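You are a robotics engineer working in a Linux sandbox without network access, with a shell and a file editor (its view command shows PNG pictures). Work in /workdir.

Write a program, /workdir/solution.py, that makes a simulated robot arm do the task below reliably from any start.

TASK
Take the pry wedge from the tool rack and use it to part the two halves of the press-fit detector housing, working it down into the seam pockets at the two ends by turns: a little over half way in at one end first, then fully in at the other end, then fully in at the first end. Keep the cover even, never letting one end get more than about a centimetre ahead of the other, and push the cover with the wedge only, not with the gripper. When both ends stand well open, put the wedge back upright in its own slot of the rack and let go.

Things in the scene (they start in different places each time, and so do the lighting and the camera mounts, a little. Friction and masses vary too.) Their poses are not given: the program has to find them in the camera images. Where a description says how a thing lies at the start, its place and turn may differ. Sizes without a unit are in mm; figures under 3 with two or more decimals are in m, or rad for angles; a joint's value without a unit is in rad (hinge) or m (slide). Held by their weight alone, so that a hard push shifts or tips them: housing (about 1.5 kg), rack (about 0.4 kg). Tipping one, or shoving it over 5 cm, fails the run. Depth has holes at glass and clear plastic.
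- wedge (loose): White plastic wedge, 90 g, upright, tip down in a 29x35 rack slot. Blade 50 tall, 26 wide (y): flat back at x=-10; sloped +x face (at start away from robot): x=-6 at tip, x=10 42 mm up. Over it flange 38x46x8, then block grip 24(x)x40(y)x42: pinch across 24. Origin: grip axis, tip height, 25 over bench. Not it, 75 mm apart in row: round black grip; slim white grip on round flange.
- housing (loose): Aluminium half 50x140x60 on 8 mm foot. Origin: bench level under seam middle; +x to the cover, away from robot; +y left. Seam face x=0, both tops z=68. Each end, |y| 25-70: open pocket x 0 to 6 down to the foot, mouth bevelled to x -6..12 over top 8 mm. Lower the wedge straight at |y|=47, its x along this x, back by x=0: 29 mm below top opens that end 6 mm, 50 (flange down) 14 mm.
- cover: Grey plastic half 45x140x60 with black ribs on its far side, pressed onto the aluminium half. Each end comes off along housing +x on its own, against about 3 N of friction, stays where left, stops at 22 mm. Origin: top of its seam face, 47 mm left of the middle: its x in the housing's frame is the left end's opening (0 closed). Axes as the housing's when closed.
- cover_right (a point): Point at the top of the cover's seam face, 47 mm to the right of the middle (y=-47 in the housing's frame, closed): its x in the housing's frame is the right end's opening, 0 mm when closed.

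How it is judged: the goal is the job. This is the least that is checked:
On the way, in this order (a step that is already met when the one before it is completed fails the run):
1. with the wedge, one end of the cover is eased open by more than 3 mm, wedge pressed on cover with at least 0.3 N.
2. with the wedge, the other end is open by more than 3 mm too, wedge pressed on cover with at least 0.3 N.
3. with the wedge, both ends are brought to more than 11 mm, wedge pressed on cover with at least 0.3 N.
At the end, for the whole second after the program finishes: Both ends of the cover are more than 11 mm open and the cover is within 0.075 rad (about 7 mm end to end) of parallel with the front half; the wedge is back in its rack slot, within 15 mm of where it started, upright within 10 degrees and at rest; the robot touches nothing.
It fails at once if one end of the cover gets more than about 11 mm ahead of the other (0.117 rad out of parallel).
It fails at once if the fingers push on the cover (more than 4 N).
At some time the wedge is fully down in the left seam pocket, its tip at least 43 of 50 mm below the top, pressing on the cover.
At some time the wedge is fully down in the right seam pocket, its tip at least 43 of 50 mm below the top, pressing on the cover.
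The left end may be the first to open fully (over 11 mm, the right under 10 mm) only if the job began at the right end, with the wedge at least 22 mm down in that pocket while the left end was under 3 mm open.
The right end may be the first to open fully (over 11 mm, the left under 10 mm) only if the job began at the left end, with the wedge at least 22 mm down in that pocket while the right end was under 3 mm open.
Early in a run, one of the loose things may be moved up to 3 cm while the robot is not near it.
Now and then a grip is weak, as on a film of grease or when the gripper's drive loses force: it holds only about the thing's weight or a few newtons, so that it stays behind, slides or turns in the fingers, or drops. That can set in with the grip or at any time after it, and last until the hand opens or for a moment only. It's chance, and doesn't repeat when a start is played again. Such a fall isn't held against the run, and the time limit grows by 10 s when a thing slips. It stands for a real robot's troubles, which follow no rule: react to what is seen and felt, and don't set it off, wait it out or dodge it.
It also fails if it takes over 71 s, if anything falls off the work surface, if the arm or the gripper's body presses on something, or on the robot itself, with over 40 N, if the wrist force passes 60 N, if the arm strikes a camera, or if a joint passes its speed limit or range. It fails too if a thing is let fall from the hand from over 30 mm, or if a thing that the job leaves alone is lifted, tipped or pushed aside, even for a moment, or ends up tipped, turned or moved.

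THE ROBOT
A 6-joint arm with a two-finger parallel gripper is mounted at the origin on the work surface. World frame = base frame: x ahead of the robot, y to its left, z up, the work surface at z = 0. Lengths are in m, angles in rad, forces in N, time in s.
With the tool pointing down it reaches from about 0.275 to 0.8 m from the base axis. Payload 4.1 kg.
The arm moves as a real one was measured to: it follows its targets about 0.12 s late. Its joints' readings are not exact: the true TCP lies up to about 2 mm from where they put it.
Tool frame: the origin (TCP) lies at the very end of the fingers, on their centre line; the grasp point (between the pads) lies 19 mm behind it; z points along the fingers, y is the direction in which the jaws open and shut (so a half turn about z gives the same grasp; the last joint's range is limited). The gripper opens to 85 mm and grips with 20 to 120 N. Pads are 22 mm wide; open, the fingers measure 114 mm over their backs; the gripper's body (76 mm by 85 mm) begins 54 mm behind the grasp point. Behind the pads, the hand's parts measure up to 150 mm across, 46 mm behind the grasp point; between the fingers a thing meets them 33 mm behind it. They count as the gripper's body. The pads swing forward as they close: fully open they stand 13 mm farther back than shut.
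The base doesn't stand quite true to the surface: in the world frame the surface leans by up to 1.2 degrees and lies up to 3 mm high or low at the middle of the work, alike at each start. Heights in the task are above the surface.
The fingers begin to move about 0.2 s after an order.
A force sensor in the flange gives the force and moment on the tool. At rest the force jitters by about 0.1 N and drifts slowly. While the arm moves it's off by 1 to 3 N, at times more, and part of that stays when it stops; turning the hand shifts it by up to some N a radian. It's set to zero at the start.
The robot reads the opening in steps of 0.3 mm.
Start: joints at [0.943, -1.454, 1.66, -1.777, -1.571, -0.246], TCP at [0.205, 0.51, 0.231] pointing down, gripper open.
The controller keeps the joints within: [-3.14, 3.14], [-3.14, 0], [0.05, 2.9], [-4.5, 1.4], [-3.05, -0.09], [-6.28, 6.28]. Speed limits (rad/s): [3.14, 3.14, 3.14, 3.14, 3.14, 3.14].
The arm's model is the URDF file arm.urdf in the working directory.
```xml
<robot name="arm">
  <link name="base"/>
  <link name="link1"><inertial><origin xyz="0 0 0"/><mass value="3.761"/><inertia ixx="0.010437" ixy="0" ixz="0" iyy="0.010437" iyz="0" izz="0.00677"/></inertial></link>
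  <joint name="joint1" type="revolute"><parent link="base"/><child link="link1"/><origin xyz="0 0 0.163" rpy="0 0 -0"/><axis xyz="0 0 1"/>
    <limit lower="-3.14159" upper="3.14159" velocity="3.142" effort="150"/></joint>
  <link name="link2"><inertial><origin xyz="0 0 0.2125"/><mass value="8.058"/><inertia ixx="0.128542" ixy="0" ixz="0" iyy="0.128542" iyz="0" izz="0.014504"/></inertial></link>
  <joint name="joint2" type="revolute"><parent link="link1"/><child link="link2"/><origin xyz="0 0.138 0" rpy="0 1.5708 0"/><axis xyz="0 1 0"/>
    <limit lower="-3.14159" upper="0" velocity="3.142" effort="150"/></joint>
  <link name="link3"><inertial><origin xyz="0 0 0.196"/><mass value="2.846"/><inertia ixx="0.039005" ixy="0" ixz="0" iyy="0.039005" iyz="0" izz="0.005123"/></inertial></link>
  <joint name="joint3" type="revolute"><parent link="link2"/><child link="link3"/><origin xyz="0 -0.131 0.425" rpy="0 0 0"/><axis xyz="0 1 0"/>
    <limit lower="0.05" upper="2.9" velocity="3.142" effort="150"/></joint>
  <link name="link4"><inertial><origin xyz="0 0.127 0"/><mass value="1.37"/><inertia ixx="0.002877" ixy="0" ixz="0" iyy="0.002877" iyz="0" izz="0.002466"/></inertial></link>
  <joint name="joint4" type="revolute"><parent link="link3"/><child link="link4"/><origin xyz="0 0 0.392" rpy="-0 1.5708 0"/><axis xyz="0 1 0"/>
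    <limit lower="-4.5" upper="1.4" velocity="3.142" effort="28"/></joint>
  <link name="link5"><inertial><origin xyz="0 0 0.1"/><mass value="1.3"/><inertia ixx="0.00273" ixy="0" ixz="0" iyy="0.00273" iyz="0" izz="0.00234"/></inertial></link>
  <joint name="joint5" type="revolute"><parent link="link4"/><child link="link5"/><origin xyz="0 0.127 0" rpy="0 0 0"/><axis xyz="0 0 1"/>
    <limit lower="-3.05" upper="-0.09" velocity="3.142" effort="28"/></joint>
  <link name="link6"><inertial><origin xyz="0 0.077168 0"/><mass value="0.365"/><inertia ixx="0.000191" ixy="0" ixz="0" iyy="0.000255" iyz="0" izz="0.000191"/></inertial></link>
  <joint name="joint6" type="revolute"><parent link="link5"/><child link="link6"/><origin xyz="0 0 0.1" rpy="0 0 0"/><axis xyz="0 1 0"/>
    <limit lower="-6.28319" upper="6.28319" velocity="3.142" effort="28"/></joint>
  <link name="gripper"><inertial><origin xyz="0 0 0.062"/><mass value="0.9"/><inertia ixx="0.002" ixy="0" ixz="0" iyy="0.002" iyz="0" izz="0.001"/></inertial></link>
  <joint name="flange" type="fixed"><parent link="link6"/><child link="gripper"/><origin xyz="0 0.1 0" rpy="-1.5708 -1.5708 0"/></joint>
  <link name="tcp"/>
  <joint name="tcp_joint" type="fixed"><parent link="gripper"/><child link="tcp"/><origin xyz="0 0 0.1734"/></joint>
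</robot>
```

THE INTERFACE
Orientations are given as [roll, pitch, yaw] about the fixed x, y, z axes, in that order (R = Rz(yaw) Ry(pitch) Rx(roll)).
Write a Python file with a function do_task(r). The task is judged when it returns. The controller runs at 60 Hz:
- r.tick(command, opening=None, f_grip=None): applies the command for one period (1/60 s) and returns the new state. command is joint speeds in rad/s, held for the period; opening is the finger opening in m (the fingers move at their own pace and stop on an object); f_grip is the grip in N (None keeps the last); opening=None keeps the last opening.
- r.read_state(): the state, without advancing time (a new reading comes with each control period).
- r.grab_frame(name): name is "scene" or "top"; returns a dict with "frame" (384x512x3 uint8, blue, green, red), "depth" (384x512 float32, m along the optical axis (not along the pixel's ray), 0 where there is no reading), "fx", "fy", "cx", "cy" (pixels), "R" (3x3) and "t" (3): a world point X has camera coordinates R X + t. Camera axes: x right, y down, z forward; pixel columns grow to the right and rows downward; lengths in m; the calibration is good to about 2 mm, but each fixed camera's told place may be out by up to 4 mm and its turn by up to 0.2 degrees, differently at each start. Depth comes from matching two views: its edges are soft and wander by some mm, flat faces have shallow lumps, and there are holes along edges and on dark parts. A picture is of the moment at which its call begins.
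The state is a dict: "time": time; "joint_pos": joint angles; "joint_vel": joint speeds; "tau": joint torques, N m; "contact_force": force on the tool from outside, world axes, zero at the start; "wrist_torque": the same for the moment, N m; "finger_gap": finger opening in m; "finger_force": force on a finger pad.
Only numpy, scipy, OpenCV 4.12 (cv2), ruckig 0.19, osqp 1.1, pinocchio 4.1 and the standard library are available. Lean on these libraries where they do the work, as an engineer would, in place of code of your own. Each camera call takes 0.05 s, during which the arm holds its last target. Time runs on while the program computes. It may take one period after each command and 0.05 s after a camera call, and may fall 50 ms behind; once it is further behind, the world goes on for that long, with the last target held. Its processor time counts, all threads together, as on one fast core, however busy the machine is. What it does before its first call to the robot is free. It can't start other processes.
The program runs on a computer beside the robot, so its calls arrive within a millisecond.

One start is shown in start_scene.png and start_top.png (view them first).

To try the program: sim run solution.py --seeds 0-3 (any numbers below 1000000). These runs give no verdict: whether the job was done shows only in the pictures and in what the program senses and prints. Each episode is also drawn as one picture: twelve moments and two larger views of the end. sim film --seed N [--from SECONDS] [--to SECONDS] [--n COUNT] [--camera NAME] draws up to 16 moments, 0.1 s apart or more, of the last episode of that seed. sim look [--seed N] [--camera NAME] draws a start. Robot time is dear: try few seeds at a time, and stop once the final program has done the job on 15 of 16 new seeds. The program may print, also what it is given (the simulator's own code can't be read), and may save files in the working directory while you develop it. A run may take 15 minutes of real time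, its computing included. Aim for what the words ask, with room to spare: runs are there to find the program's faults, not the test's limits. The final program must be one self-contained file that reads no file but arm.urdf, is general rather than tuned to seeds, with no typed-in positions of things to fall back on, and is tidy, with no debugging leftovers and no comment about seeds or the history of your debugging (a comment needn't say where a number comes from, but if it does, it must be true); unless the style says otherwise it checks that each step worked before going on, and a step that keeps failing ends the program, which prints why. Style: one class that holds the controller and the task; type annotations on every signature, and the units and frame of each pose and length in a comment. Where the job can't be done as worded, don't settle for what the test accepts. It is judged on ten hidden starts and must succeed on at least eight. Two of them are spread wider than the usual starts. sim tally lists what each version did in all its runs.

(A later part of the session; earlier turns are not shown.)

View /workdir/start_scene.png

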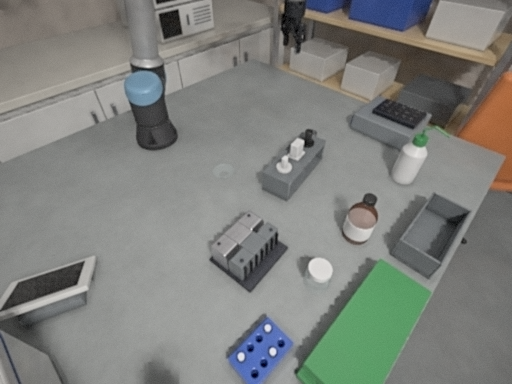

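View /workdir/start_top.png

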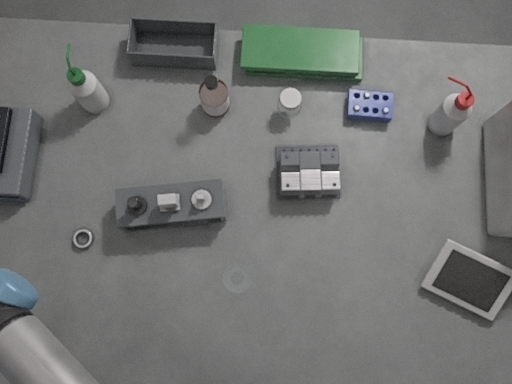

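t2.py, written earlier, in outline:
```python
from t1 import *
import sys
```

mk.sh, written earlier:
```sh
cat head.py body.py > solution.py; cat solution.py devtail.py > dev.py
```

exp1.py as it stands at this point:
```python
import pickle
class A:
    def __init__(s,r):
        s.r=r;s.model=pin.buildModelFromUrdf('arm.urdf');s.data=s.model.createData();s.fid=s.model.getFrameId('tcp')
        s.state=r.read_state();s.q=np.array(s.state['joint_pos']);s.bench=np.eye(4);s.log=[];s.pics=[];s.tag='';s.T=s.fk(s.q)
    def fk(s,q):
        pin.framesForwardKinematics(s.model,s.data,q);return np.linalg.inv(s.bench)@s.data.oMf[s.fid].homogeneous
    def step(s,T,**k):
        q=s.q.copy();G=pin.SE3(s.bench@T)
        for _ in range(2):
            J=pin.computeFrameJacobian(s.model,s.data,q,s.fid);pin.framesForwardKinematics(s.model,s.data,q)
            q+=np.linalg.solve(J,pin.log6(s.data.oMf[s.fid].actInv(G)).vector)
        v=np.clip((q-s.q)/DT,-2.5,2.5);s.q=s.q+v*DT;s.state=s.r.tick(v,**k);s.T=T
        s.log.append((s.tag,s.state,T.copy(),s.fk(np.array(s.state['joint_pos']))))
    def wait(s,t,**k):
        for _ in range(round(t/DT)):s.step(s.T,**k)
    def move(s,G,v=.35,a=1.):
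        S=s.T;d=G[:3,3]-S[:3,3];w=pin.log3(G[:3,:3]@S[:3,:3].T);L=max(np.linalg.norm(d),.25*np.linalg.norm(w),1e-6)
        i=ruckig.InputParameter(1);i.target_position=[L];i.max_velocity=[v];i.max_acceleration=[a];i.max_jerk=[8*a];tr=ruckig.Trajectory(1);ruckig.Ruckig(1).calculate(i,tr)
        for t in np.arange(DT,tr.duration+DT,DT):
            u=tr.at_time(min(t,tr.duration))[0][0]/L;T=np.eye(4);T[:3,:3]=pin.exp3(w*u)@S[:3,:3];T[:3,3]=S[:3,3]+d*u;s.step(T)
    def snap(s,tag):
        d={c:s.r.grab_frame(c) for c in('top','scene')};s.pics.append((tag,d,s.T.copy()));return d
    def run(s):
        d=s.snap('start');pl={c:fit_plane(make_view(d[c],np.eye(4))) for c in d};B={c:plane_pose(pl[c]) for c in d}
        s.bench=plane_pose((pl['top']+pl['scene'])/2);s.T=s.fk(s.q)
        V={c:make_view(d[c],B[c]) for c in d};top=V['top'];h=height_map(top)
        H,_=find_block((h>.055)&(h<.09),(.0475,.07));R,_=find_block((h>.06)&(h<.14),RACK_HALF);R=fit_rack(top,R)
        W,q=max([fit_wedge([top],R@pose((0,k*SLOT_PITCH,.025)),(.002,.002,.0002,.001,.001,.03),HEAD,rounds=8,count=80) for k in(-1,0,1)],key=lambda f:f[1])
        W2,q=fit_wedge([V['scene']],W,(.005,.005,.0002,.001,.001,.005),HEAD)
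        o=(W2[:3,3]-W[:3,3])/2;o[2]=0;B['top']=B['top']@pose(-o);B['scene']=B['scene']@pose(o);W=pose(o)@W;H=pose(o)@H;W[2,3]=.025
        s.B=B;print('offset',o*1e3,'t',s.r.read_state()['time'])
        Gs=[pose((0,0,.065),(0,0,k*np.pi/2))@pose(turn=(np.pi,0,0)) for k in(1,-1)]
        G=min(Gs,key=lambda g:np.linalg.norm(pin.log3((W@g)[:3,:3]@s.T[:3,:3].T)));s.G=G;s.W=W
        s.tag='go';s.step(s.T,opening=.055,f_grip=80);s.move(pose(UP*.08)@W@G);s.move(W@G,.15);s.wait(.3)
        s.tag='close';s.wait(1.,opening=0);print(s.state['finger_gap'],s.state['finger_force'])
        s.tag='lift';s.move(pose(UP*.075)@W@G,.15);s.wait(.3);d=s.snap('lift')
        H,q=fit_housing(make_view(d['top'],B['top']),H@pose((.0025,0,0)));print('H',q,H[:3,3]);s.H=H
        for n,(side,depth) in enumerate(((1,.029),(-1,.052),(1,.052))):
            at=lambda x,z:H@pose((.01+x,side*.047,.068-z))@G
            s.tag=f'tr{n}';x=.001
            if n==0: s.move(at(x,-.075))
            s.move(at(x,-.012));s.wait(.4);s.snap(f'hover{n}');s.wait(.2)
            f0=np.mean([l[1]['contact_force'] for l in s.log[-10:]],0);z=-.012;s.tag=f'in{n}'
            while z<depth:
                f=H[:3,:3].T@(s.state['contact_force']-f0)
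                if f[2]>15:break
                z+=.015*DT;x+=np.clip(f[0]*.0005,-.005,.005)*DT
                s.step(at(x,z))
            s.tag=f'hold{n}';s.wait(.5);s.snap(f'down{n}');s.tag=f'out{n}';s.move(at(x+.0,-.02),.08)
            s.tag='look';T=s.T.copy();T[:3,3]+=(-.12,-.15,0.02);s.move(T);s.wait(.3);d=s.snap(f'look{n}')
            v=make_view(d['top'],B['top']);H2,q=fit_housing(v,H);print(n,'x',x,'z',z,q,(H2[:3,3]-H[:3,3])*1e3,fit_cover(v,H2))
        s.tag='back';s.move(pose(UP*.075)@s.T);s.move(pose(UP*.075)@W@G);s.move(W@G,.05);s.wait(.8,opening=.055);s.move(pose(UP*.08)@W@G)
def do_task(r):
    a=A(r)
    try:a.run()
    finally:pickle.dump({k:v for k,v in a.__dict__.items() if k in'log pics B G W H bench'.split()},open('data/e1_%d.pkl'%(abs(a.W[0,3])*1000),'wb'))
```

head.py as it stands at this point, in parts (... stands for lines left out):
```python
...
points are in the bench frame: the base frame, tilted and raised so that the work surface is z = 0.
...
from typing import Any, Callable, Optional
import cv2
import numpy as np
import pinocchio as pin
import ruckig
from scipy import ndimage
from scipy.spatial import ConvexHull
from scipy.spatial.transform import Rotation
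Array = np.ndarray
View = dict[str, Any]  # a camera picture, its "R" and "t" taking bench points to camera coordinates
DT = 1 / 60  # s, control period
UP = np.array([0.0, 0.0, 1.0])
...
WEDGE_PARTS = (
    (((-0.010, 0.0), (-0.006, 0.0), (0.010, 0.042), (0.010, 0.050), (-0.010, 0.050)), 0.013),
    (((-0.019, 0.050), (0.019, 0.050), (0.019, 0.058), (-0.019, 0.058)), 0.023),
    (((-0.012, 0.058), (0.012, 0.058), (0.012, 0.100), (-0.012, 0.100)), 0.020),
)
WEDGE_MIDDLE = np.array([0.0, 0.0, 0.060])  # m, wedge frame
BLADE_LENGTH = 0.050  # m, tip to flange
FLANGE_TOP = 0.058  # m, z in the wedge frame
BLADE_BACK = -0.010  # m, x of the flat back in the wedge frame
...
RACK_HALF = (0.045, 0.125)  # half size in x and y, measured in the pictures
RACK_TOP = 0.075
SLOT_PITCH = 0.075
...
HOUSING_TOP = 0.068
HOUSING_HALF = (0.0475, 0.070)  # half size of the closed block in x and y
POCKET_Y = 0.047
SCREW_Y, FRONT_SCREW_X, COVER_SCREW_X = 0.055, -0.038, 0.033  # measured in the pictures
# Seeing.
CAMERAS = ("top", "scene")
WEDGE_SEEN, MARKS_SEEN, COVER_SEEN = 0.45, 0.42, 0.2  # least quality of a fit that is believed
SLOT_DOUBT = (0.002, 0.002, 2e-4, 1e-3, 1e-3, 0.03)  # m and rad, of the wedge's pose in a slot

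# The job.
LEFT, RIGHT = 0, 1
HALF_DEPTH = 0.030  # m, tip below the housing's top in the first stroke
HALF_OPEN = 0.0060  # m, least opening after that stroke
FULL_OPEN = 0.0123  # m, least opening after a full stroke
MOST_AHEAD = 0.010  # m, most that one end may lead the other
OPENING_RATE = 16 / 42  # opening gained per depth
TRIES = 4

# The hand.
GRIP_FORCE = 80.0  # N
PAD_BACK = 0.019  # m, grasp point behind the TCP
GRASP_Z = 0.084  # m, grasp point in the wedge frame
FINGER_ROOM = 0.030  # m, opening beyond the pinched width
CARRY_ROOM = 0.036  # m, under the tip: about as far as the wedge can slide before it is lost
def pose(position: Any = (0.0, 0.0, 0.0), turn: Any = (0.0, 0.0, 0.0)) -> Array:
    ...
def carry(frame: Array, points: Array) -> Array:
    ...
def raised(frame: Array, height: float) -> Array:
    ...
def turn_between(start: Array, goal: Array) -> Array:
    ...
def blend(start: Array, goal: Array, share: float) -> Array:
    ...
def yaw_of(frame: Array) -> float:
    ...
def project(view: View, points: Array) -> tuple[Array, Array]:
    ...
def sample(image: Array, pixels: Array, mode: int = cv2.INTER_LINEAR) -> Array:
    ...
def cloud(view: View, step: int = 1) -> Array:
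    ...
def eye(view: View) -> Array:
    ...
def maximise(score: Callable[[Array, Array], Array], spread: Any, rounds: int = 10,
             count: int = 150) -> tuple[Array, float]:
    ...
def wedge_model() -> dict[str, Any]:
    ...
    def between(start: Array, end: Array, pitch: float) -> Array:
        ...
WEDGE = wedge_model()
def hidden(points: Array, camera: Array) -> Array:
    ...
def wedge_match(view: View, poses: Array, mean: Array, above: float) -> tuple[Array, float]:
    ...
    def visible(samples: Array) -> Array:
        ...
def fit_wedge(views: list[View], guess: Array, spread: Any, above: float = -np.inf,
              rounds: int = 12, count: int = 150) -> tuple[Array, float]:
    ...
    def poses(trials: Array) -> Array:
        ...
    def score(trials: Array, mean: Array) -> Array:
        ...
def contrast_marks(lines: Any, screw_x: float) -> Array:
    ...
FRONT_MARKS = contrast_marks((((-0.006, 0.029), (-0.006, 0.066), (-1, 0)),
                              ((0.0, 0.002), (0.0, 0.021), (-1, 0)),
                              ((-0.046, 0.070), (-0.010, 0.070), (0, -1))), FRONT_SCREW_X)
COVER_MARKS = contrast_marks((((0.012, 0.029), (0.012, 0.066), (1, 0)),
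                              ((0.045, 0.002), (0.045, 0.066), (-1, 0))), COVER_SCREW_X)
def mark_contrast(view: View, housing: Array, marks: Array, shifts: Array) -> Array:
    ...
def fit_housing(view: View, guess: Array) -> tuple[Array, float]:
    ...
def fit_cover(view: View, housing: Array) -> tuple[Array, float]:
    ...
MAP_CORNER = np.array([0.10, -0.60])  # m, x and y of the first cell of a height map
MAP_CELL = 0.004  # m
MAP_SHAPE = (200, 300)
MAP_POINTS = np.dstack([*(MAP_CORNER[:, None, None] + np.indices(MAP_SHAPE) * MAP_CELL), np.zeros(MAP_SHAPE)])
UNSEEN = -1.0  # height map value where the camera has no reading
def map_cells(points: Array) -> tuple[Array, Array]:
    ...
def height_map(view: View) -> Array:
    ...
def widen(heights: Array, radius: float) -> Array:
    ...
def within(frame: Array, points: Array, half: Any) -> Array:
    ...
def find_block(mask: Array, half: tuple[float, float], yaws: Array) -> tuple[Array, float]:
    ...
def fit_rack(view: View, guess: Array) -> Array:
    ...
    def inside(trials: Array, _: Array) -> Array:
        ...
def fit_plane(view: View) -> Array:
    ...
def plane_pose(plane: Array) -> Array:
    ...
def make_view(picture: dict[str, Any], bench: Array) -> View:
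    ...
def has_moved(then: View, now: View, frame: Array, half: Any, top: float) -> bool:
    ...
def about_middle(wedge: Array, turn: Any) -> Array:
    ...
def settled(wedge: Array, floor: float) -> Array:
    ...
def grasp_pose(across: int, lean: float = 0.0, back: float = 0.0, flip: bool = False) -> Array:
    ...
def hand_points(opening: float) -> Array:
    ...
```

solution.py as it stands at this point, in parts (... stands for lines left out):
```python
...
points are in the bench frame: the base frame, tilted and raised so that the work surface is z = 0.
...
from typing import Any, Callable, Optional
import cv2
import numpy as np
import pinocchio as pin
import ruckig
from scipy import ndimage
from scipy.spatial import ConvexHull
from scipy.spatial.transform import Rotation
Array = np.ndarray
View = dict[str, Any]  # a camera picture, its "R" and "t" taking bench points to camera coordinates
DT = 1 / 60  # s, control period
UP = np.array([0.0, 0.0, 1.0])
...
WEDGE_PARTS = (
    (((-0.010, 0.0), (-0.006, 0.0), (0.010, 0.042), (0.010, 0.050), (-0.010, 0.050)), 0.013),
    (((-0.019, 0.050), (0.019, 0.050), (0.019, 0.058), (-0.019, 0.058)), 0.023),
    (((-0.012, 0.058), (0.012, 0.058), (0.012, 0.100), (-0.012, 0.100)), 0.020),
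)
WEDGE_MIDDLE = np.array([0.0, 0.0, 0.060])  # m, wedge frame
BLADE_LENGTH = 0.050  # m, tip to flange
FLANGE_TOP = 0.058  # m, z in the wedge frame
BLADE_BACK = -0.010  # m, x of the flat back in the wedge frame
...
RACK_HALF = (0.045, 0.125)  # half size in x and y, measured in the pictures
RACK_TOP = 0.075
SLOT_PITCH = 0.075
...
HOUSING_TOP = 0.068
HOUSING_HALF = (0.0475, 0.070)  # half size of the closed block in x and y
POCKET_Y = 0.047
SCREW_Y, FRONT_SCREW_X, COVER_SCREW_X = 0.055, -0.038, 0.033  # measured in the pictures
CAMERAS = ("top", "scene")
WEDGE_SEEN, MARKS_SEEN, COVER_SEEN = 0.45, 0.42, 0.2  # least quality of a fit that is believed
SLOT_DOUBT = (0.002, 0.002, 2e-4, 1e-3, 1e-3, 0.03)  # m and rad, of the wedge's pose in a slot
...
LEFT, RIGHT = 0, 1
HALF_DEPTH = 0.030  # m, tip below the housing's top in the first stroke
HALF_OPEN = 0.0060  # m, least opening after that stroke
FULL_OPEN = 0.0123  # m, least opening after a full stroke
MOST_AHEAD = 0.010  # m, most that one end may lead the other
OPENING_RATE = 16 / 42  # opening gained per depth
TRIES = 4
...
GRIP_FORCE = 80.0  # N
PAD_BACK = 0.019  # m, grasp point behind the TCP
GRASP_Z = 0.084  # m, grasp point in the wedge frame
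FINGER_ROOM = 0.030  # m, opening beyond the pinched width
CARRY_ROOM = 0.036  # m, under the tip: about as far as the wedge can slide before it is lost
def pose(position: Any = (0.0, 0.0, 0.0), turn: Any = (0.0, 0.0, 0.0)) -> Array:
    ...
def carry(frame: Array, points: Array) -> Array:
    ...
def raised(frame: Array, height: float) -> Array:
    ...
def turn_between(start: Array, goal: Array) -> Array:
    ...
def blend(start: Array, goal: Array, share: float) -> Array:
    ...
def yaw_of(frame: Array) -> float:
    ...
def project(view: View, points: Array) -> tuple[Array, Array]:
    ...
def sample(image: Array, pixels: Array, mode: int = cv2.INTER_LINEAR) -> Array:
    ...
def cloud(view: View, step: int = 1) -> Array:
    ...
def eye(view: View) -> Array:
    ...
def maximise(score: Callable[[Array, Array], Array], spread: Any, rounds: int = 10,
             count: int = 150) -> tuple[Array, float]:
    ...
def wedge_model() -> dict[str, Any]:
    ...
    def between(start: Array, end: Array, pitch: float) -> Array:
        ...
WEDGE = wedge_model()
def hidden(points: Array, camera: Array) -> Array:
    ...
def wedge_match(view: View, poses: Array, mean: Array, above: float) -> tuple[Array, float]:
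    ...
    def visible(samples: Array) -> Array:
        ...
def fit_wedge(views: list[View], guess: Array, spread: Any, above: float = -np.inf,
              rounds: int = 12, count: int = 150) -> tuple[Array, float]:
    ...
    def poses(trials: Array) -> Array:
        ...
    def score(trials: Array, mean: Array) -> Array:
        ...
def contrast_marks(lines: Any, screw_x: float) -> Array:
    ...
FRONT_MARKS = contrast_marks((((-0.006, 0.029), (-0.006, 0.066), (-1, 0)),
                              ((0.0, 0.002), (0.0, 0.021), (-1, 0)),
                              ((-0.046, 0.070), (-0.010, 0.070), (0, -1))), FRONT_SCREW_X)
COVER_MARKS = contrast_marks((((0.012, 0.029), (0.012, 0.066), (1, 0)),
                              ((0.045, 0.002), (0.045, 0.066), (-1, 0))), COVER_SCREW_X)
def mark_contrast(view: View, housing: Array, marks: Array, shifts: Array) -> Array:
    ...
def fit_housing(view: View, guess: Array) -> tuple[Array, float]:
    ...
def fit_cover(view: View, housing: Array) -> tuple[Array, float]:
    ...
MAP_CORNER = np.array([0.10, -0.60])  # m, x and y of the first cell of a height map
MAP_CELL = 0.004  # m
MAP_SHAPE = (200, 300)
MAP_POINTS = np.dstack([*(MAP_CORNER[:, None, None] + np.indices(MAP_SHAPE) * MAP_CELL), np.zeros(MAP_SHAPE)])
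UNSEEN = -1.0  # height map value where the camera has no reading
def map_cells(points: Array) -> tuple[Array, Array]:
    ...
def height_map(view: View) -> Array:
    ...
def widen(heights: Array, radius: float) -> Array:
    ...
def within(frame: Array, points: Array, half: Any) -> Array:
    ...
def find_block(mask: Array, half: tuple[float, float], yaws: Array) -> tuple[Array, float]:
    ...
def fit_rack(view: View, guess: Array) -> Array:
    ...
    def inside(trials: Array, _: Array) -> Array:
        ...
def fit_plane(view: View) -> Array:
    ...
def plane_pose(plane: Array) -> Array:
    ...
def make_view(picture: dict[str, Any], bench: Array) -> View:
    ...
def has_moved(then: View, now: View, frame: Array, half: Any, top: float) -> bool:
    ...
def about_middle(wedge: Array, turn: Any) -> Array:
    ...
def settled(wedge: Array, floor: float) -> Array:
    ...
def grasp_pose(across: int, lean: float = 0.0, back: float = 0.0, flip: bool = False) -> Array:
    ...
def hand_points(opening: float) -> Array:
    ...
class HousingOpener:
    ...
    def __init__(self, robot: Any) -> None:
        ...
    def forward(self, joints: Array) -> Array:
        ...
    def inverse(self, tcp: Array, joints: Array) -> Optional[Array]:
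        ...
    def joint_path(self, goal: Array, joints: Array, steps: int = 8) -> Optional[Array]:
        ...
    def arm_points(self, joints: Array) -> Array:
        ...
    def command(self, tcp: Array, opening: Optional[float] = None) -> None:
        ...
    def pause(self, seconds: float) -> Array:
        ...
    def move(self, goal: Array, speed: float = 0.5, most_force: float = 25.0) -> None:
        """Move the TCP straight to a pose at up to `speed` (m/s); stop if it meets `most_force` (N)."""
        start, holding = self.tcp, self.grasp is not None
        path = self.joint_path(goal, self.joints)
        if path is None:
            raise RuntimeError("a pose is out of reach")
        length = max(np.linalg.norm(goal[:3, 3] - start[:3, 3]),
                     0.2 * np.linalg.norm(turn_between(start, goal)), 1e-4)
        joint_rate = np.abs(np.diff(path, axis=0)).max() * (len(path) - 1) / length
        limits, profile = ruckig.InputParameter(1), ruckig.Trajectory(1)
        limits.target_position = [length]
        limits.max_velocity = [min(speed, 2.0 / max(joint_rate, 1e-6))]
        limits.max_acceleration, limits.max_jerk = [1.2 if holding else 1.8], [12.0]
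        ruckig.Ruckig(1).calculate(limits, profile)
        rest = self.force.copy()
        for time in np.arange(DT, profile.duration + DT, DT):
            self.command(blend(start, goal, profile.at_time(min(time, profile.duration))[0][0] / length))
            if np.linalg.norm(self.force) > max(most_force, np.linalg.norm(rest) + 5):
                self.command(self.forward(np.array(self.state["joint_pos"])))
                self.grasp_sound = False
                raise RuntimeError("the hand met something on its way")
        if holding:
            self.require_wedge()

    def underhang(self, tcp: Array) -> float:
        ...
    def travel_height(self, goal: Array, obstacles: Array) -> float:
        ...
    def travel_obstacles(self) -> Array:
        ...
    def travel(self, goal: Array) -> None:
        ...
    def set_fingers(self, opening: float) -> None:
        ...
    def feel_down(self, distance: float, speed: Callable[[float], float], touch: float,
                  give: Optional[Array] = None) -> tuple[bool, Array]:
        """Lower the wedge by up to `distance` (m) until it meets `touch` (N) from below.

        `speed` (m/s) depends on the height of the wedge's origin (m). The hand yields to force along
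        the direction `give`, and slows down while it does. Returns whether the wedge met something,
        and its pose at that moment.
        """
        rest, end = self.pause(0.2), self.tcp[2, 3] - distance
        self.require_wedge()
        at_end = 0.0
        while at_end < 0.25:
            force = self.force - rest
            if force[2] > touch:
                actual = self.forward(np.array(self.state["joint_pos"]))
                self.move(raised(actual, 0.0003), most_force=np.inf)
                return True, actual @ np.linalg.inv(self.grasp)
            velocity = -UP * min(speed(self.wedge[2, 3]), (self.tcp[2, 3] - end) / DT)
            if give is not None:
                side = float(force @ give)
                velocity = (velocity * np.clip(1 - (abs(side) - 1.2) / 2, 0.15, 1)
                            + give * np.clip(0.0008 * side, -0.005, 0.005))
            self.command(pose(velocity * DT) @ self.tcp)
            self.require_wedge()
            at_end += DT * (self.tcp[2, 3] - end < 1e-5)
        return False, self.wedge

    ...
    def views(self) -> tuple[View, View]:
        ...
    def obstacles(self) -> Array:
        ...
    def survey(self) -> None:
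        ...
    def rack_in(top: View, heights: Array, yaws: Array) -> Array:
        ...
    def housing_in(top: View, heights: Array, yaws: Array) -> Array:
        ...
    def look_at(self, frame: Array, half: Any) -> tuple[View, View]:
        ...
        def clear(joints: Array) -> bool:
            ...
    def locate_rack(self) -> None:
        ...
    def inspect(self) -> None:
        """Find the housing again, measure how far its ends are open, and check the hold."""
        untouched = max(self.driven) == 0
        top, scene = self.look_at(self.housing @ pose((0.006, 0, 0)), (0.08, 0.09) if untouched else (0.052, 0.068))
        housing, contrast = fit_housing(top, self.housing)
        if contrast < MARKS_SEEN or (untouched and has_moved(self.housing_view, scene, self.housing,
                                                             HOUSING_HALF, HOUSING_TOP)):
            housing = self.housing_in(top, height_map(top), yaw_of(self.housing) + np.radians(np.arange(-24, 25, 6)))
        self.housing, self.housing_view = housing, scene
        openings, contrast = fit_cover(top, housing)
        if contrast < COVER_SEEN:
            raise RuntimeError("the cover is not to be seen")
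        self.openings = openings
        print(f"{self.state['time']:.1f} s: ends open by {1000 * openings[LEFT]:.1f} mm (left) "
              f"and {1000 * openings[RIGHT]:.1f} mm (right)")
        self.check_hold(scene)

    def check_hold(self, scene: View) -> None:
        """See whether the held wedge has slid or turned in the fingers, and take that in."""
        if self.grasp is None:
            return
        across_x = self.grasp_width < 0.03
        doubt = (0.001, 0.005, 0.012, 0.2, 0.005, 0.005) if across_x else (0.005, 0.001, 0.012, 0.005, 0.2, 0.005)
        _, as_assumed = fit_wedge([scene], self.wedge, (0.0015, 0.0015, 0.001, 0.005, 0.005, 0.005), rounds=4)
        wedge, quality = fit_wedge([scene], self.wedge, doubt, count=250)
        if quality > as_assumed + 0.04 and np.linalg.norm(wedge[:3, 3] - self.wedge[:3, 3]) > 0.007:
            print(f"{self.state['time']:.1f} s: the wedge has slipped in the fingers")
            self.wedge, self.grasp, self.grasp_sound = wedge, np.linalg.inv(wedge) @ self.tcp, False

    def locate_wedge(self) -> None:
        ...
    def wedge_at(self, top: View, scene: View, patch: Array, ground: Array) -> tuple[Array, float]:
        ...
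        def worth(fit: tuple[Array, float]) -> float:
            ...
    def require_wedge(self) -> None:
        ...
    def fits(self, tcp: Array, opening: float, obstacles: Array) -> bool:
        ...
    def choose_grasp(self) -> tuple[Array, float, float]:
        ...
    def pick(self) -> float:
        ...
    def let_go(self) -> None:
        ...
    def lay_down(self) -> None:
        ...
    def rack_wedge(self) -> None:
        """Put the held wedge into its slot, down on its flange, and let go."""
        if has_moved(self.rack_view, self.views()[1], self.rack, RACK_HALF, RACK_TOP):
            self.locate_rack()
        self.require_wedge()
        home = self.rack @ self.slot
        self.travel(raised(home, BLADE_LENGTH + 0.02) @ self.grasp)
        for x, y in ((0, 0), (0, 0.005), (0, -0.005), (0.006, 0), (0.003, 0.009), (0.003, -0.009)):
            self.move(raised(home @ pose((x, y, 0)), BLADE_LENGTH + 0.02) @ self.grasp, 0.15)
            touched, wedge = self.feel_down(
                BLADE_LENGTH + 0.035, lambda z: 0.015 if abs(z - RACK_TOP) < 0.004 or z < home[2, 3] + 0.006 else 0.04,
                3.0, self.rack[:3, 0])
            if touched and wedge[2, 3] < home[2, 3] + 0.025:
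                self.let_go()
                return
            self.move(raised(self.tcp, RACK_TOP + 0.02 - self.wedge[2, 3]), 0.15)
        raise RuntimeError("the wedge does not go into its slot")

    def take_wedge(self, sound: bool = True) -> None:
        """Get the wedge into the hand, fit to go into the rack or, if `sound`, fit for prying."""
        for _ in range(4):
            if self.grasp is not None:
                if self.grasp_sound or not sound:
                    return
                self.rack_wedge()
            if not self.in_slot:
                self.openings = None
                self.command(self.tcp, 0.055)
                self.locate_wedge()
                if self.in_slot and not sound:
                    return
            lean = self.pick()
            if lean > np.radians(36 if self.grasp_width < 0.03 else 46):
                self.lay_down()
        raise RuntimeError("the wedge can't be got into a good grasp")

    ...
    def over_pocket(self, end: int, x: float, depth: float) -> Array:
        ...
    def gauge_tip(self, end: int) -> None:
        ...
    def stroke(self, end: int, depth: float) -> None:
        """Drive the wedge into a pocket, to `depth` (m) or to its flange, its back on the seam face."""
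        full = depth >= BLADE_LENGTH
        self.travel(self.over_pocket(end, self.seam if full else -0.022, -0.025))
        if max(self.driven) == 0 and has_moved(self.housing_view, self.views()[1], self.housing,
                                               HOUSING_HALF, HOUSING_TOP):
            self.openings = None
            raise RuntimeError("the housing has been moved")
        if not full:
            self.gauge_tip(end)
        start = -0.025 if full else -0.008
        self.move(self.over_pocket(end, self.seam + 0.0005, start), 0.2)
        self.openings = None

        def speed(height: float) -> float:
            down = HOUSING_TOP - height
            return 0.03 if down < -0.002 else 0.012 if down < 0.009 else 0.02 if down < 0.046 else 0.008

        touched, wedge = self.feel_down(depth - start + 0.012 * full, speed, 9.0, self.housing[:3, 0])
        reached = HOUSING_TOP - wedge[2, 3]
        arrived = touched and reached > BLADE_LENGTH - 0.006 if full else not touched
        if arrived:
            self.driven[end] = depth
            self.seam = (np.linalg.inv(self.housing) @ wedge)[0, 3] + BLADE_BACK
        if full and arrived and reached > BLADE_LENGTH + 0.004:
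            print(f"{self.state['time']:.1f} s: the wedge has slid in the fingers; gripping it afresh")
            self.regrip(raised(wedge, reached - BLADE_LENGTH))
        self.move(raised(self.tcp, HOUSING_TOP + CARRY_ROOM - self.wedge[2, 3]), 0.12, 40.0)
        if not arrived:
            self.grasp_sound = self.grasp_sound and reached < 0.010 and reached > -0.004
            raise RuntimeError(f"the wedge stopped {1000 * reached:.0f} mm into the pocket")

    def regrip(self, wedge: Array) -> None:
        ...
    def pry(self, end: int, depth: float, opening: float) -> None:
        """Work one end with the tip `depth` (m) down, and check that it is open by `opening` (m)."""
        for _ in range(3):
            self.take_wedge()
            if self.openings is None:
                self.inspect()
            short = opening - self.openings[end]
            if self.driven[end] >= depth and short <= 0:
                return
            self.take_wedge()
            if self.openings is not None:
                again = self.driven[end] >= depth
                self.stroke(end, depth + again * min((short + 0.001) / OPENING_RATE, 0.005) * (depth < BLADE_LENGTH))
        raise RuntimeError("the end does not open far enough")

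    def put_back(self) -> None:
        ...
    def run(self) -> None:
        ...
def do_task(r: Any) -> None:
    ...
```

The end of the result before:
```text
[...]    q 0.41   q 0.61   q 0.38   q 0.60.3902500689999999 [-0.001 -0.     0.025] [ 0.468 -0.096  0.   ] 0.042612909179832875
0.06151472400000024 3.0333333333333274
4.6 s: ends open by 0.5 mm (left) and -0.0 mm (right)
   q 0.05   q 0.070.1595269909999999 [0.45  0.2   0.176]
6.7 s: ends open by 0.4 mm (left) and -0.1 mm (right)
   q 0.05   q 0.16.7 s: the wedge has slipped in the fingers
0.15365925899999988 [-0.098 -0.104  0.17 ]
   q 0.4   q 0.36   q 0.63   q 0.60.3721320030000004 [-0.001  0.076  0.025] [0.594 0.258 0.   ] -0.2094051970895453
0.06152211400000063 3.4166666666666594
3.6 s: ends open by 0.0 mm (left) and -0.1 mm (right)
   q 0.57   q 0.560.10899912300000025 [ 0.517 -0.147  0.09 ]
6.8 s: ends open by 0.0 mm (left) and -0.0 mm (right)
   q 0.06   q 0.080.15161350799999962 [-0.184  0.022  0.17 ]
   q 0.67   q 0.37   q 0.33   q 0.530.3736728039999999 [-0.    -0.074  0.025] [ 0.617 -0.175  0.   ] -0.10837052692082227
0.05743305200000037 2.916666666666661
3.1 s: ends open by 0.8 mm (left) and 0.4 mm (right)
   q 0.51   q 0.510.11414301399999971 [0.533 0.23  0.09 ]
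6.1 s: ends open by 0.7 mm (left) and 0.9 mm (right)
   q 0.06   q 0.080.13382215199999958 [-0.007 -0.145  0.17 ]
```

```bash
cd /workdir; python3 - <<'E'
s=open('body.py').read()
s=s.replace("if quality > as_assumed + 0.04 and np.linalg.norm(wedge[:3, 3] - self.wedge[:3, 3]) > 0.007:","if quality > max(as_assumed + 0.04, 0.35) and np.linalg.norm(wedge[:3, 3] - self.wedge[:3, 3]) > 0.007:")
s=s.replace('''(right)")
        self.check_hold(scene)
''','''(right)")
''').replace('"""Find the housing again, measure how far its ends are open, and check the hold."""','"""Find the housing again and measure how far its ends are open."""')
s=s.replace('''        if max(self.driven) == 0 and has_moved(self.housing_view, self.views()[1], self.housing,
                                               HOUSING_HALF, HOUSING_TOP):
            self.openings = None
            raise RuntimeError("the housing has been moved")
''','''        scene = self.views()[1]
        if max(self.driven) == 0 and has_moved(self.housing_view, scene, self.housing, HOUSING_HALF, HOUSING_TOP):
            self.openings = None
            raise RuntimeError("the housing has been moved")
        self.check_hold(scene)
        if not self.grasp_sound:
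            raise RuntimeError("the wedge has slipped in the fingers")
''')
s=s.replace('''            print(f"{self.state['time']:.1f} s: the wedge has slipped in the fingers")
''','')
s=s.replace('''        if has_moved(self.rack_view, self.views()[1], self.rack, RACK_HALF, RACK_TOP):
            self.locate_rack()
        self.require_wedge()
        home = self.rack @ self.slot
        self.travel(raised(home, BLADE_LENGTH + 0.02) @ self.grasp)
''','''        for _ in range(2):
            self.require_wedge()
            home = self.rack @ self.slot
            self.travel(raised(home, BLADE_LENGTH + 0.02) @ self.grasp)
            scene = self.views()[1]
            if not has_moved(self.rack_view, scene, self.rack, RACK_HALF, RACK_TOP):
                self.check_hold(scene)
                break
            self.locate_rack()
        else:
            raise RuntimeError("the rack does not stay in its place")
''')
s=s.replace('''            self.move(raised(home @ pose((x, y, 0))''','''            self.require_wedge()
            self.move(raised(home @ pose((x, y, 0))''')
old=s[s.index("        for _ in range(3):\n            self.take_wedge()"):s.index('        raise RuntimeError("the end does not open')]
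s=s.replace(old,'''        for _ in range(4):
            worked = self.driven[end] >= depth
            self.take_wedge(sound=not worked)
            if self.openings is None:
                self.inspect()
            short = opening - self.openings[end]
            if worked and short <= 0:
                return
            self.take_wedge()
            if self.openings is not None:
                deeper = worked and depth < BLADE_LENGTH
                self.stroke(end, depth + deeper * min((short + 0.001) / OPENING_RATE, 0.005))
''')
open('body.py','w').write(s)
s=open('head.py').read()
s=s.replace("MOST_AHEAD = 0.010  # m, most that one end may lead the other\n","")
open('head.py','w').write(s)
E
sh mk.sh; sim run dev.py --seeds 0-3
```

```text
seed 0: ran (49.16 s, 0.79 s of it while the program computed)
  peaks (forces smoothed over 0.04 s; joint_speed as a share of its limit): {'wrist_N': 17.68, 'joint_speed': 0.44}
  printed:
       grasp 0.0 0.024 0
    4.4 s: ends open by -0.6 mm (left) and -0.3 mm (right)
       feel 8.8 True [-11.9  47.   67.1]
       feel 13.4 False [ 7.3 47.  38. ]
    15.1 s: ends open by 5.9 mm (left) and -0.4 mm (right)
       feel 18.2 True [-12.  47.  68.]
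       feel 21.9 False [ 6.3 47.  35.2]
    23.6 s: ends open by 7.1 mm (left) and -0.1 mm (right)
       feel 29.7 True [  6.8 -47.   18.1]
    31.6 s: ends open by 7.1 mm (left) and 12.8 mm (right)
       feel 37.9 True [ 6.3 47.1 18. ]
    39.7 s: ends open by 12.5 mm (left) and 12.6 mm (right)
       feel 44.8 True [ 186.1 -170.7   26.1]
       wedge 47.4 [ 669. -147.   24.] up [-0.  0.  1.] inslot True [ 0.1  0.3 -0.5]
    47.4 s: both ends are open and the wedge is back in its slot.
       data/run_002_6471.pkl
seed 1: ran (48.9 s, 1.0 s of it while the program computed)
  peaks (forces smoothed over 0.04 s; joint_speed as a share of its limit): {'wrist_N': 21.79, 'joint_speed': 0.63}
  printed:
       grasp 0.0 0.024 0
    3.7 s: ends open by -0.4 mm (left) and -0.0 mm (right)
       feel 8.5 True [-12.   47.   68.6]
       feel 12.1 False [10.6 47.  38. ]
    13.9 s: ends open by 5.9 mm (left) and -0.3 mm (right)
       feel 17.0 True [-12.  47.  68.]
       feel 20.6 False [10.5 47.  35.2]
    22.4 s: ends open by 7.4 mm (left) and -0.2 mm (right)
       feel 28.7 True [ 11.  -47.3  18.4]
    30.5 s: ends open by 7.5 mm (left) and 14.2 mm (right)
       feel 37.0 True [10.7 46.8 18.1]
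    39.0 s: ends open by 13.5 mm (left) and 14.2 mm (right)
       feel 44.4 True [ 59.4 410.4  24.5]
       wedge 46.9 [448. 293.  24.] up [-0.01 -0.03  1.  ] inslot True [ 0.  -0.6 -0.9]
    46.9 s: both ends are open and the wedge is back in its slot.
       data/run_003_4483.pkl
seed 2: ran (40.82 s, 0.75 s of it while the program computed)
  peaks (forces smoothed over 0.04 s; joint_speed as a share of its limit): {'wrist_N': 15.79, 'joint_speed': 0.47}
  printed:
       grasp 0.0 0.024 0
    5.6 s: ends open by 0.5 mm (left) and 0.5 mm (right)
       feel 9.1 True [-12.  47.  68.]
       feel 12.6 False [10.9 47.  38. ]
    14.4 s: ends open by 7.2 mm (left) and -0.0 mm (right)
       feel 21.3 True [  9. -47.  18.]
    23.3 s: ends open by 6.4 mm (left) and 14.1 mm (right)
       feel 29.6 True [ 8.8 47.1 18. ]
    31.6 s: ends open by 13.9 mm (left) and 14.3 mm (right)
       feel 36.5 True [   6.7 -184.    25.1]
       wedge 39.1 [597. -27.  26.] up [ 0.02 -0.01  1.  ] inslot True [0.7 2.9 0.8]
    39.1 s: both ends are open and the wedge is back in its slot.
       data/run_001_5809.pkl
seed 3: ran (39.59 s, 0.79 s of it while the program computed)
  peaks (forces smoothed over 0.04 s; joint_speed as a share of its limit): {'wrist_N': 17.96, 'joint_speed': 0.56}
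  printed:
       grasp 0.0 0.024 0
    5.2 s: ends open by -0.0 mm (left) and -0.1 mm (right)
       feel 8.7 True [-12.   47.   67.4]
       feel 12.2 False [10.6 47.  38. ]
    13.9 s: ends open by 6.5 mm (left) and -0.1 mm (right)
       feel 20.2 True [  9.7 -47.2  17.9]
    22.1 s: ends open by 6.5 mm (left) and 14.8 mm (right)
       feel 28.2 True [10.8 46.9 18. ]
    30.1 s: ends open by 13.5 mm (left) and 14.1 mm (right)
       feel 35.3 True [ 88.7 282.5  25.6]
       wedge 37.8 [578. 179.  24.] up [-0.01 -0.01  1.  ] inslot True [ 1.7 -0.8 -0.8]
    37.8 s: both ends are open and the wedge is back in its slot.
       data/run_000_5781.pkl
seed 0 drawn, picture: /workdir/pics/film_14_0.png
seed 1 drawn, picture: /workdir/pics/film_14_1.png
seed 2 drawn, picture: /workdir/pics/film_14_2.png
seed 3 drawn, picture: /workdir/pics/film_14_3.png
4 run
```

```bash
cd /workdir; cat > t5.py <<'E'
import sys,pickle,glob,numpy as np,cv2
from t2 import plot
import solution as S
ims=[];pics=[]
for n in sys.argv[1:]:
    d=pickle.load(open(glob.glob(f'data/run_{n}*')[0],'rb'));L=d['log'];H=d['housing'];Hi=np.linalg.inv(H)
    t=np.array([l[0]['time'] for l in L]);F=np.array([l[0]['contact_force'] for l in L])@H[:3,:3]
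    P=np.array([(Hi@l[1]@np.linalg.inv(l[2] if l[2] is not None else S.grasp_pose(0)))[:3,3] for l in L])*1e3
    ims.append(plot([('F',t,np.clip(F,-6,8)),('z',t,P[:,2:]),('x',t,np.clip(P[:,:1],4,13))],H=200,W=1900))
    row=[]
    for p in d['pics']:
        v=p[1][0];Hh,q=S.fit_housing(v,p[5])
        if q>.42:
            o,cq=S.fit_cover(v,Hh);print(round(p[0],1),np.round((Hi@Hh)[:2,3]*1e3,1),round(np.degrees(S.yaw_of(Hi@Hh)),2),round(q,2),np.round(o*1e3,1),round(cq,2))
            X,Y=np.meshgrid(np.arange(.075,-.06,-.0004),np.arange(.08,-.08,-.0004),indexing='ij')
            im=S.sample(v['grey'],S.project(v,S.carry(Hh,np.dstack([X,Y,X*0+.068])))[0],cv2.INTER_CUBIC);im=cv2.cvtColor(np.clip(im*1.2,0,255).astype(np.uint8),8)
            for x,y in[(-.038,.055),(-.038,-.055),(.033+o[0]+(o[0]-o[1])*8/94,.055),(.033+o[1]+(o[1]-o[0])*8/94,-.055),(0,0),(-.006,.047),(-.006,-.047),(.045+o[0],.047),(.045+o[1],-.047),(o.mean(),0)]:cv2.circle(im,(int((.08-y)/.0004),int((.075-x)/.0004)),2,(0,0,255),-1)
            row.append(im)
    row=(row+[row[-1]*0]*5)[:5];pics.append(np.hstack(row))
cv2.imwrite('P.png',np.vstack(ims));cv2.imwrite('H.png',np.vstack(pics))
E
python3 t5.py 002 000
```

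View /workdir/P.png

View /workdir/H.png

```text
2.5 [-8.3 16.1] 0.17 0.58 [ 0.1 -0.5] 0.45
15.1 [-0.8 -0.1] -0.48 0.57 [ 5.9 -0.4] 0.46
23.6 [-0.9 -0.1] -0.33 0.58 [ 7.1 -0.1] 0.46
31.6 [-0.  0.] 0.06 0.6 [ 7.1 12.8] 0.42
39.7 [-0.  0.] -0.0 0.58 [12.5 12.6] 0.41
41.6 [-0.   0.1] 0.09 0.6 [12.6 12.5] 0.41
47.4 [-0.   0.1] 0.08 0.6 [12.6 12.5] 0.41
1.9 [-23.7   8.4] 1.89 0.55 [ 0.5 -0.1] 0.48
13.9 [-1.8 -0. ] 0.85 0.59 [ 6.5 -0.1] 0.48
22.1 [-1.5 -0.1] 0.83 0.6 [ 6.5 14.8] 0.46
30.1 [ 0. -0.] 0.0 0.59 [13.5 14.1] 0.44
32.0 [0.1 0. ] 0.04 0.59 [13.6 14. ] 0.45
37.8 [0.  0.1] 0.02 0.6 [13.6 14.1] 0.45
```

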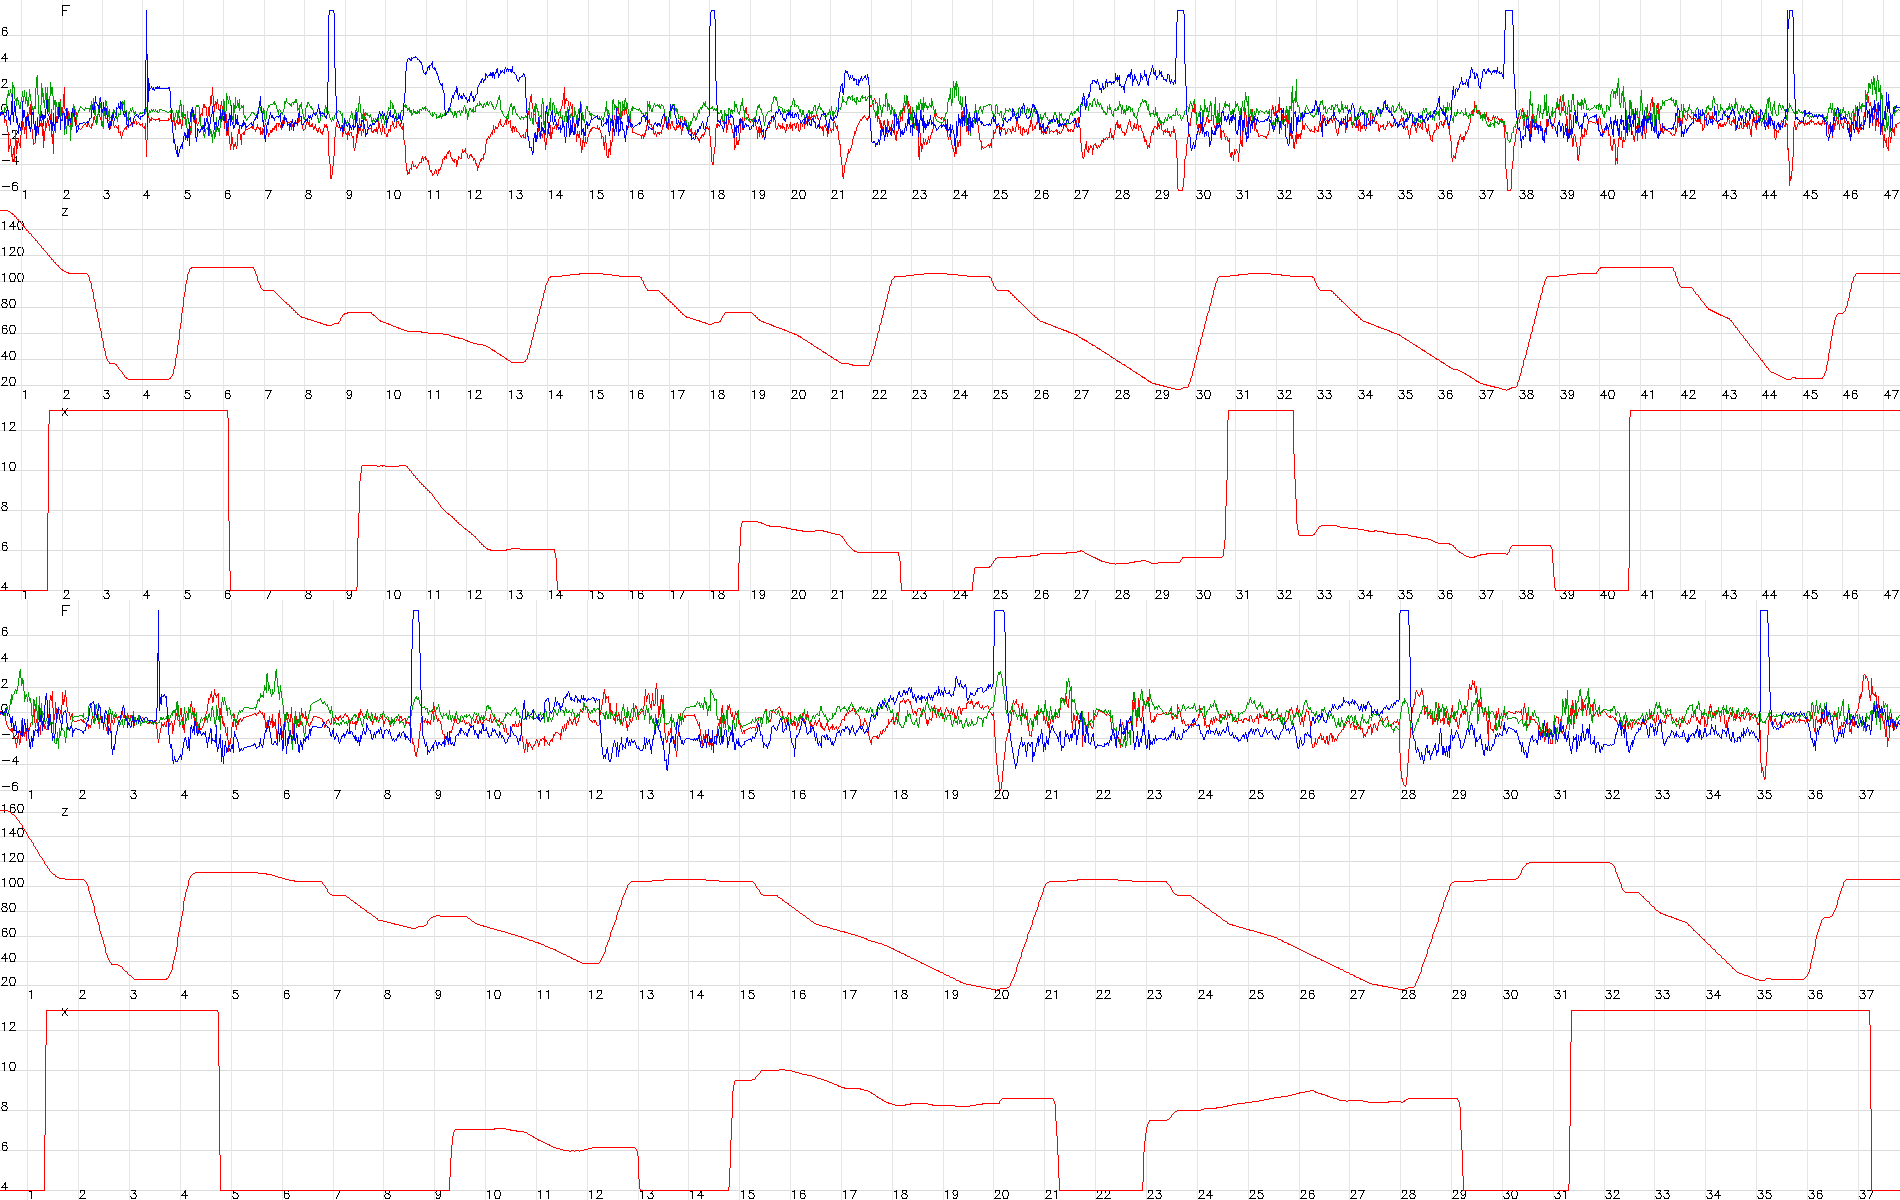

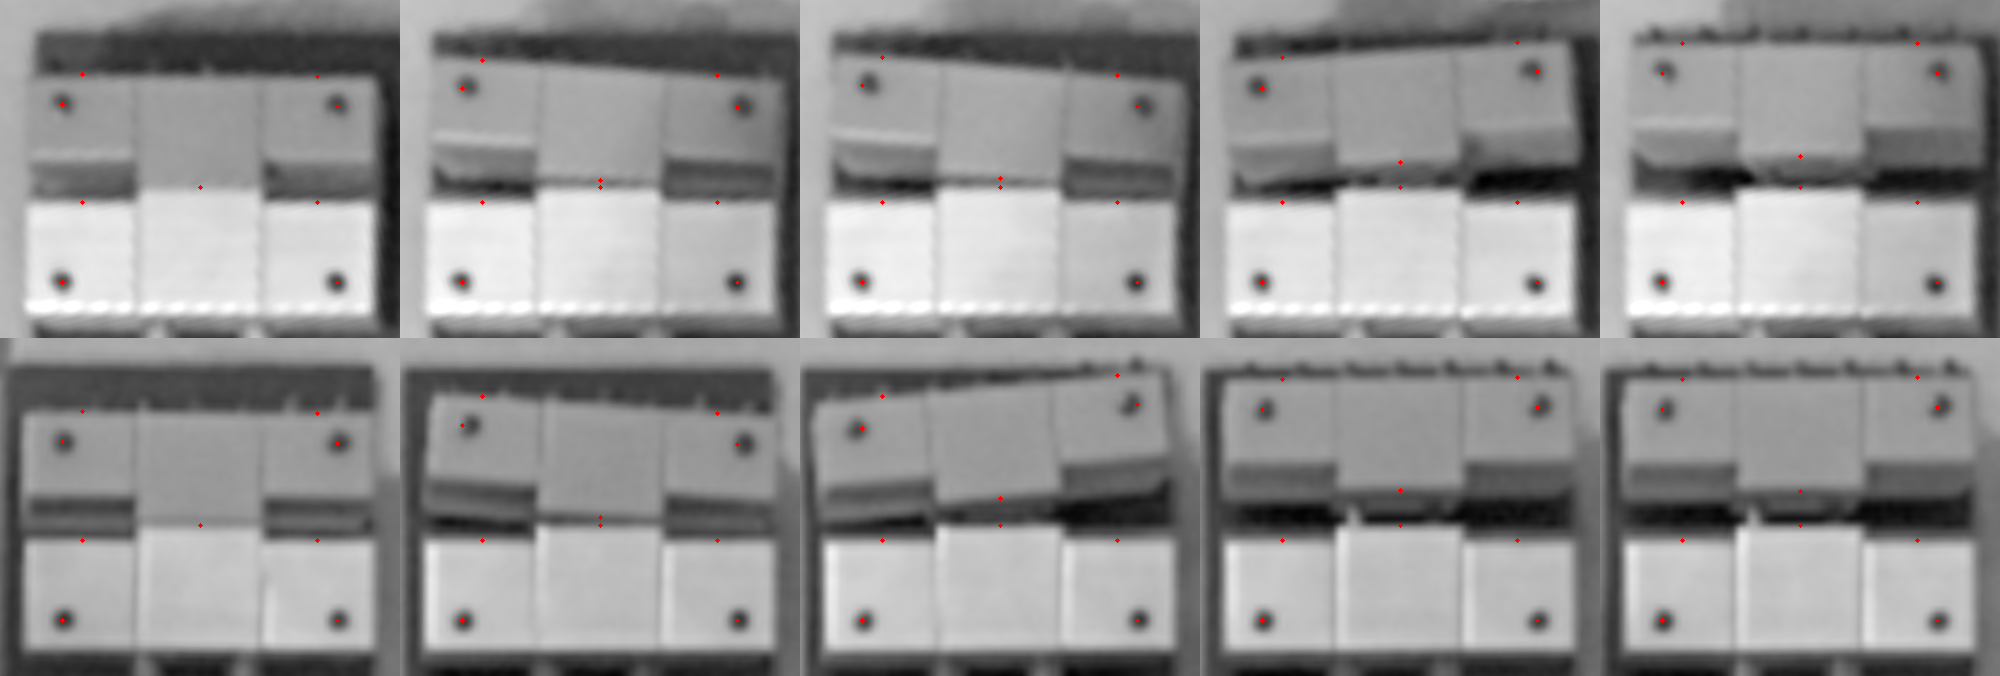

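```bash
cd /workdir; sed -i 's/^HALF_DEPTH = 0.030/HALF_DEPTH = 0.031/; s/^HALF_OPEN = 0.0060/HALF_OPEN = 0.0056/; s/^FULL_OPEN = 0.0123/FULL_OPEN = 0.0118/' head.py
cat > hook.py <<'E'

def make_hook():
    st={'t':None}
    def when(s):
        if s.grasp is None: return False
        p=(np.linalg.inv(s.housing)@s.wedge)[:3,3];n=sum(d>0 for d in s.driven)
        far=np.hypot(p[0],p[1]);dr=np.linalg.norm((s.wedge-s.rack@s.slot)[:2,3])
        return {'transit':n==0 and dr>.1 and far<.17,'look':n==1 and far>.135,'top':n==1 and p[2]>.1 and p[1]<.02 and far<.05,
          'half':n==1 and p[2]<.045 and p[1]>0,'full':n==2 and p[1]<0 and p[2]<.03,'rack':n==0 and s.wedge[2,3]>.04,'late':s.driven[0]>.04 and far>.14,
          'overrack':n==0 and dr>.03}[SCEN]
    def hook(s,opening):
        t=s.state['time']
        if st['t'] is None and when(s):st['t']=t;print('   HOOK drop',round(t,1));return .030
        if st['t'] and t>st['t']+.35:st['t']=0;return 0.
        return opening
    return hook
E
cat > sc.sh <<'E'
sh mk.sh; (cat dev.py; echo "SCEN='$1'"; cat hook.py) > dev_$1.py; sim run dev_$1.py --seeds $2
E
sh sc.sh look 4-5; sh sc.sh half 6
```

```text
seed 4: ran (71.88 s, 1.6 s of it while the program computed)
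  peaks (forces smoothed over 0.04 s; joint_speed as a share of its limit): {'wrist_N': 20.95, 'joint_speed': 0.63}
  printed:
       grasp 0.0 0.024 0
    4.2 s: ends open by 0.0 mm (left) and -0.7 mm (right)
       feel 8.8 True [-12.   47.   68.4]
       feel 12.5 False [10.1 47.  37. ]
       HOOK drop 13.8
    14.3 s: ends open by 7.1 mm (left) and 0.2 mm (right)
    15.3 s: open the right end: the wedge has left the hand
       wedge 16.1 [430. 240.  28.] up [-0.99 -0.   -0.16] inslot False [-34.3 395.5   3.3]
       grasp 16.1 0.04 110
       feel 24.7 True [-129.1   52.9   19.5]
       wedge 27.5 [493. 325.  28.] up [-0.99  0.   -0.16] inslot False [ 38.7 471.1   3.3]
       grasp 27.5 0.04 35
       feel 38.3 True [  -8.8 -407.    24.9]
       wedge 40.9 [ 516. -144.   25.] up [-0.03  0.04  1.  ] inslot True [-0.8  3.3 -0.2]
       grasp 40.9 0.024 0
    44.6 s: ends open by 7.2 mm (left) and -0.0 mm (right)
       feel 52.5 True [  9.  -46.9  18.9]
    54.5 s: ends open by 6.4 mm (left) and 13.2 mm (right)
       feel 60.5 True [ 9.  47.1 19. ]
    62.5 s: ends open by 12.0 mm (left) and 12.6 mm (right)
       feel 67.7 True [  -8.9 -407.3   25.7]
       wedge 70.2 [ 516. -148.   21.] up [-0.02  0.03  1.  ] inslot True [-1.1 -0.6 -3.5]
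    70.2 s: both ends are open and the wedge is back in its slot.
       low grip [(14.2, 0)]
       data/run_005_5277.pkl
seed 5: ran (43.89 s, 0.74 s of it while the program computed)
  peaks (forces smoothed over 0.04 s; joint_speed as a share of its limit): {'wrist_N': 15.37, 'joint_speed': 0.47}
  printed:
       grasp 0.0 0.024 0
    3.7 s: ends open by 0.8 mm (left) and 0.4 mm (right)
    5.9 s: ease the left end: the housing has been moved
    7.1 s: ends open by 0.4 mm (left) and 0.5 mm (right)
       feel 10.4 True [-12.   46.9  68. ]
       feel 14.1 False [10. 47. 37.]
    15.9 s: ends open by 6.7 mm (left) and 0.2 mm (right)
       feel 21.8 True [ 10.2 -47.2  18.1]
    23.6 s: ends open by 6.2 mm (left) and 14.2 mm (right)
       feel 29.8 True [ 9.4 46.9 18.1]
    31.8 s: ends open by 13.1 mm (left) and 14.1 mm (right)
       rack relocated [-0.2  0.7]
       feel 39.6 True [-106.6  384.8   25.1]
       wedge 42.1 [536. 231.  24.] up [ 0. -0.  1.] inslot True [ 2.7  0.5 -1.4]
    42.1 s: both ends are open and the wedge is back in its slot.
       data/run_004_5439.pkl
seed 4 drawn, picture: /workdir/pics/film_16_4.png
seed 5 drawn, picture: /workdir/pics/film_16_5.png
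2 run
seed 6: ran (45.73 s, 1.32 s of it while the program computed)
  peaks (forces smoothed over 0.04 s; joint_speed as a share of its limit): {'wrist_N': 16.74, 'joint_speed': 0.47}
  printed:
       grasp 0.0 0.024 0
    4.1 s: ends open by 0.2 mm (left) and -0.5 mm (right)
       feel 8.4 True [-12.   47.   67.8]
       feel 12.0 False [10.9 47.  37. ]
       HOOK drop 12.0
    12.8 s: ease the left end: the wedge has left the hand
       wedge 14.9 [532. 292.  36.] up [ 0.02 -0.28  0.96] inslot False [-199.4  237.4   10.6]
       grasp 14.9 0.024 0
    19.7 s: ends open by 6.7 mm (left) and 0.1 mm (right)
       feel 26.1 True [ 10.6 -47.   16.9]
    28.0 s: ends open by 7.3 mm (left) and 14.6 mm (right)
       feel 34.2 True [10.  47.1 17. ]
    36.2 s: ends open by 14.1 mm (left) and 14.7 mm (right)
       feel 41.4 True [ 172.1 -222.7   24.4]
       wedge 44.0 [677.  16.  25.] up [ 0.01 -0.    1.  ] inslot True [ 1.6 -1.3  0.2]
    44.0 s: both ends are open and the wedge is back in its slot.
       low grip [(12.4, 0), (12.6, 0)]
       data/run_006_6613.pkl
seed 6 drawn, picture: /workdir/pics/film_17_6.png
1 run
```

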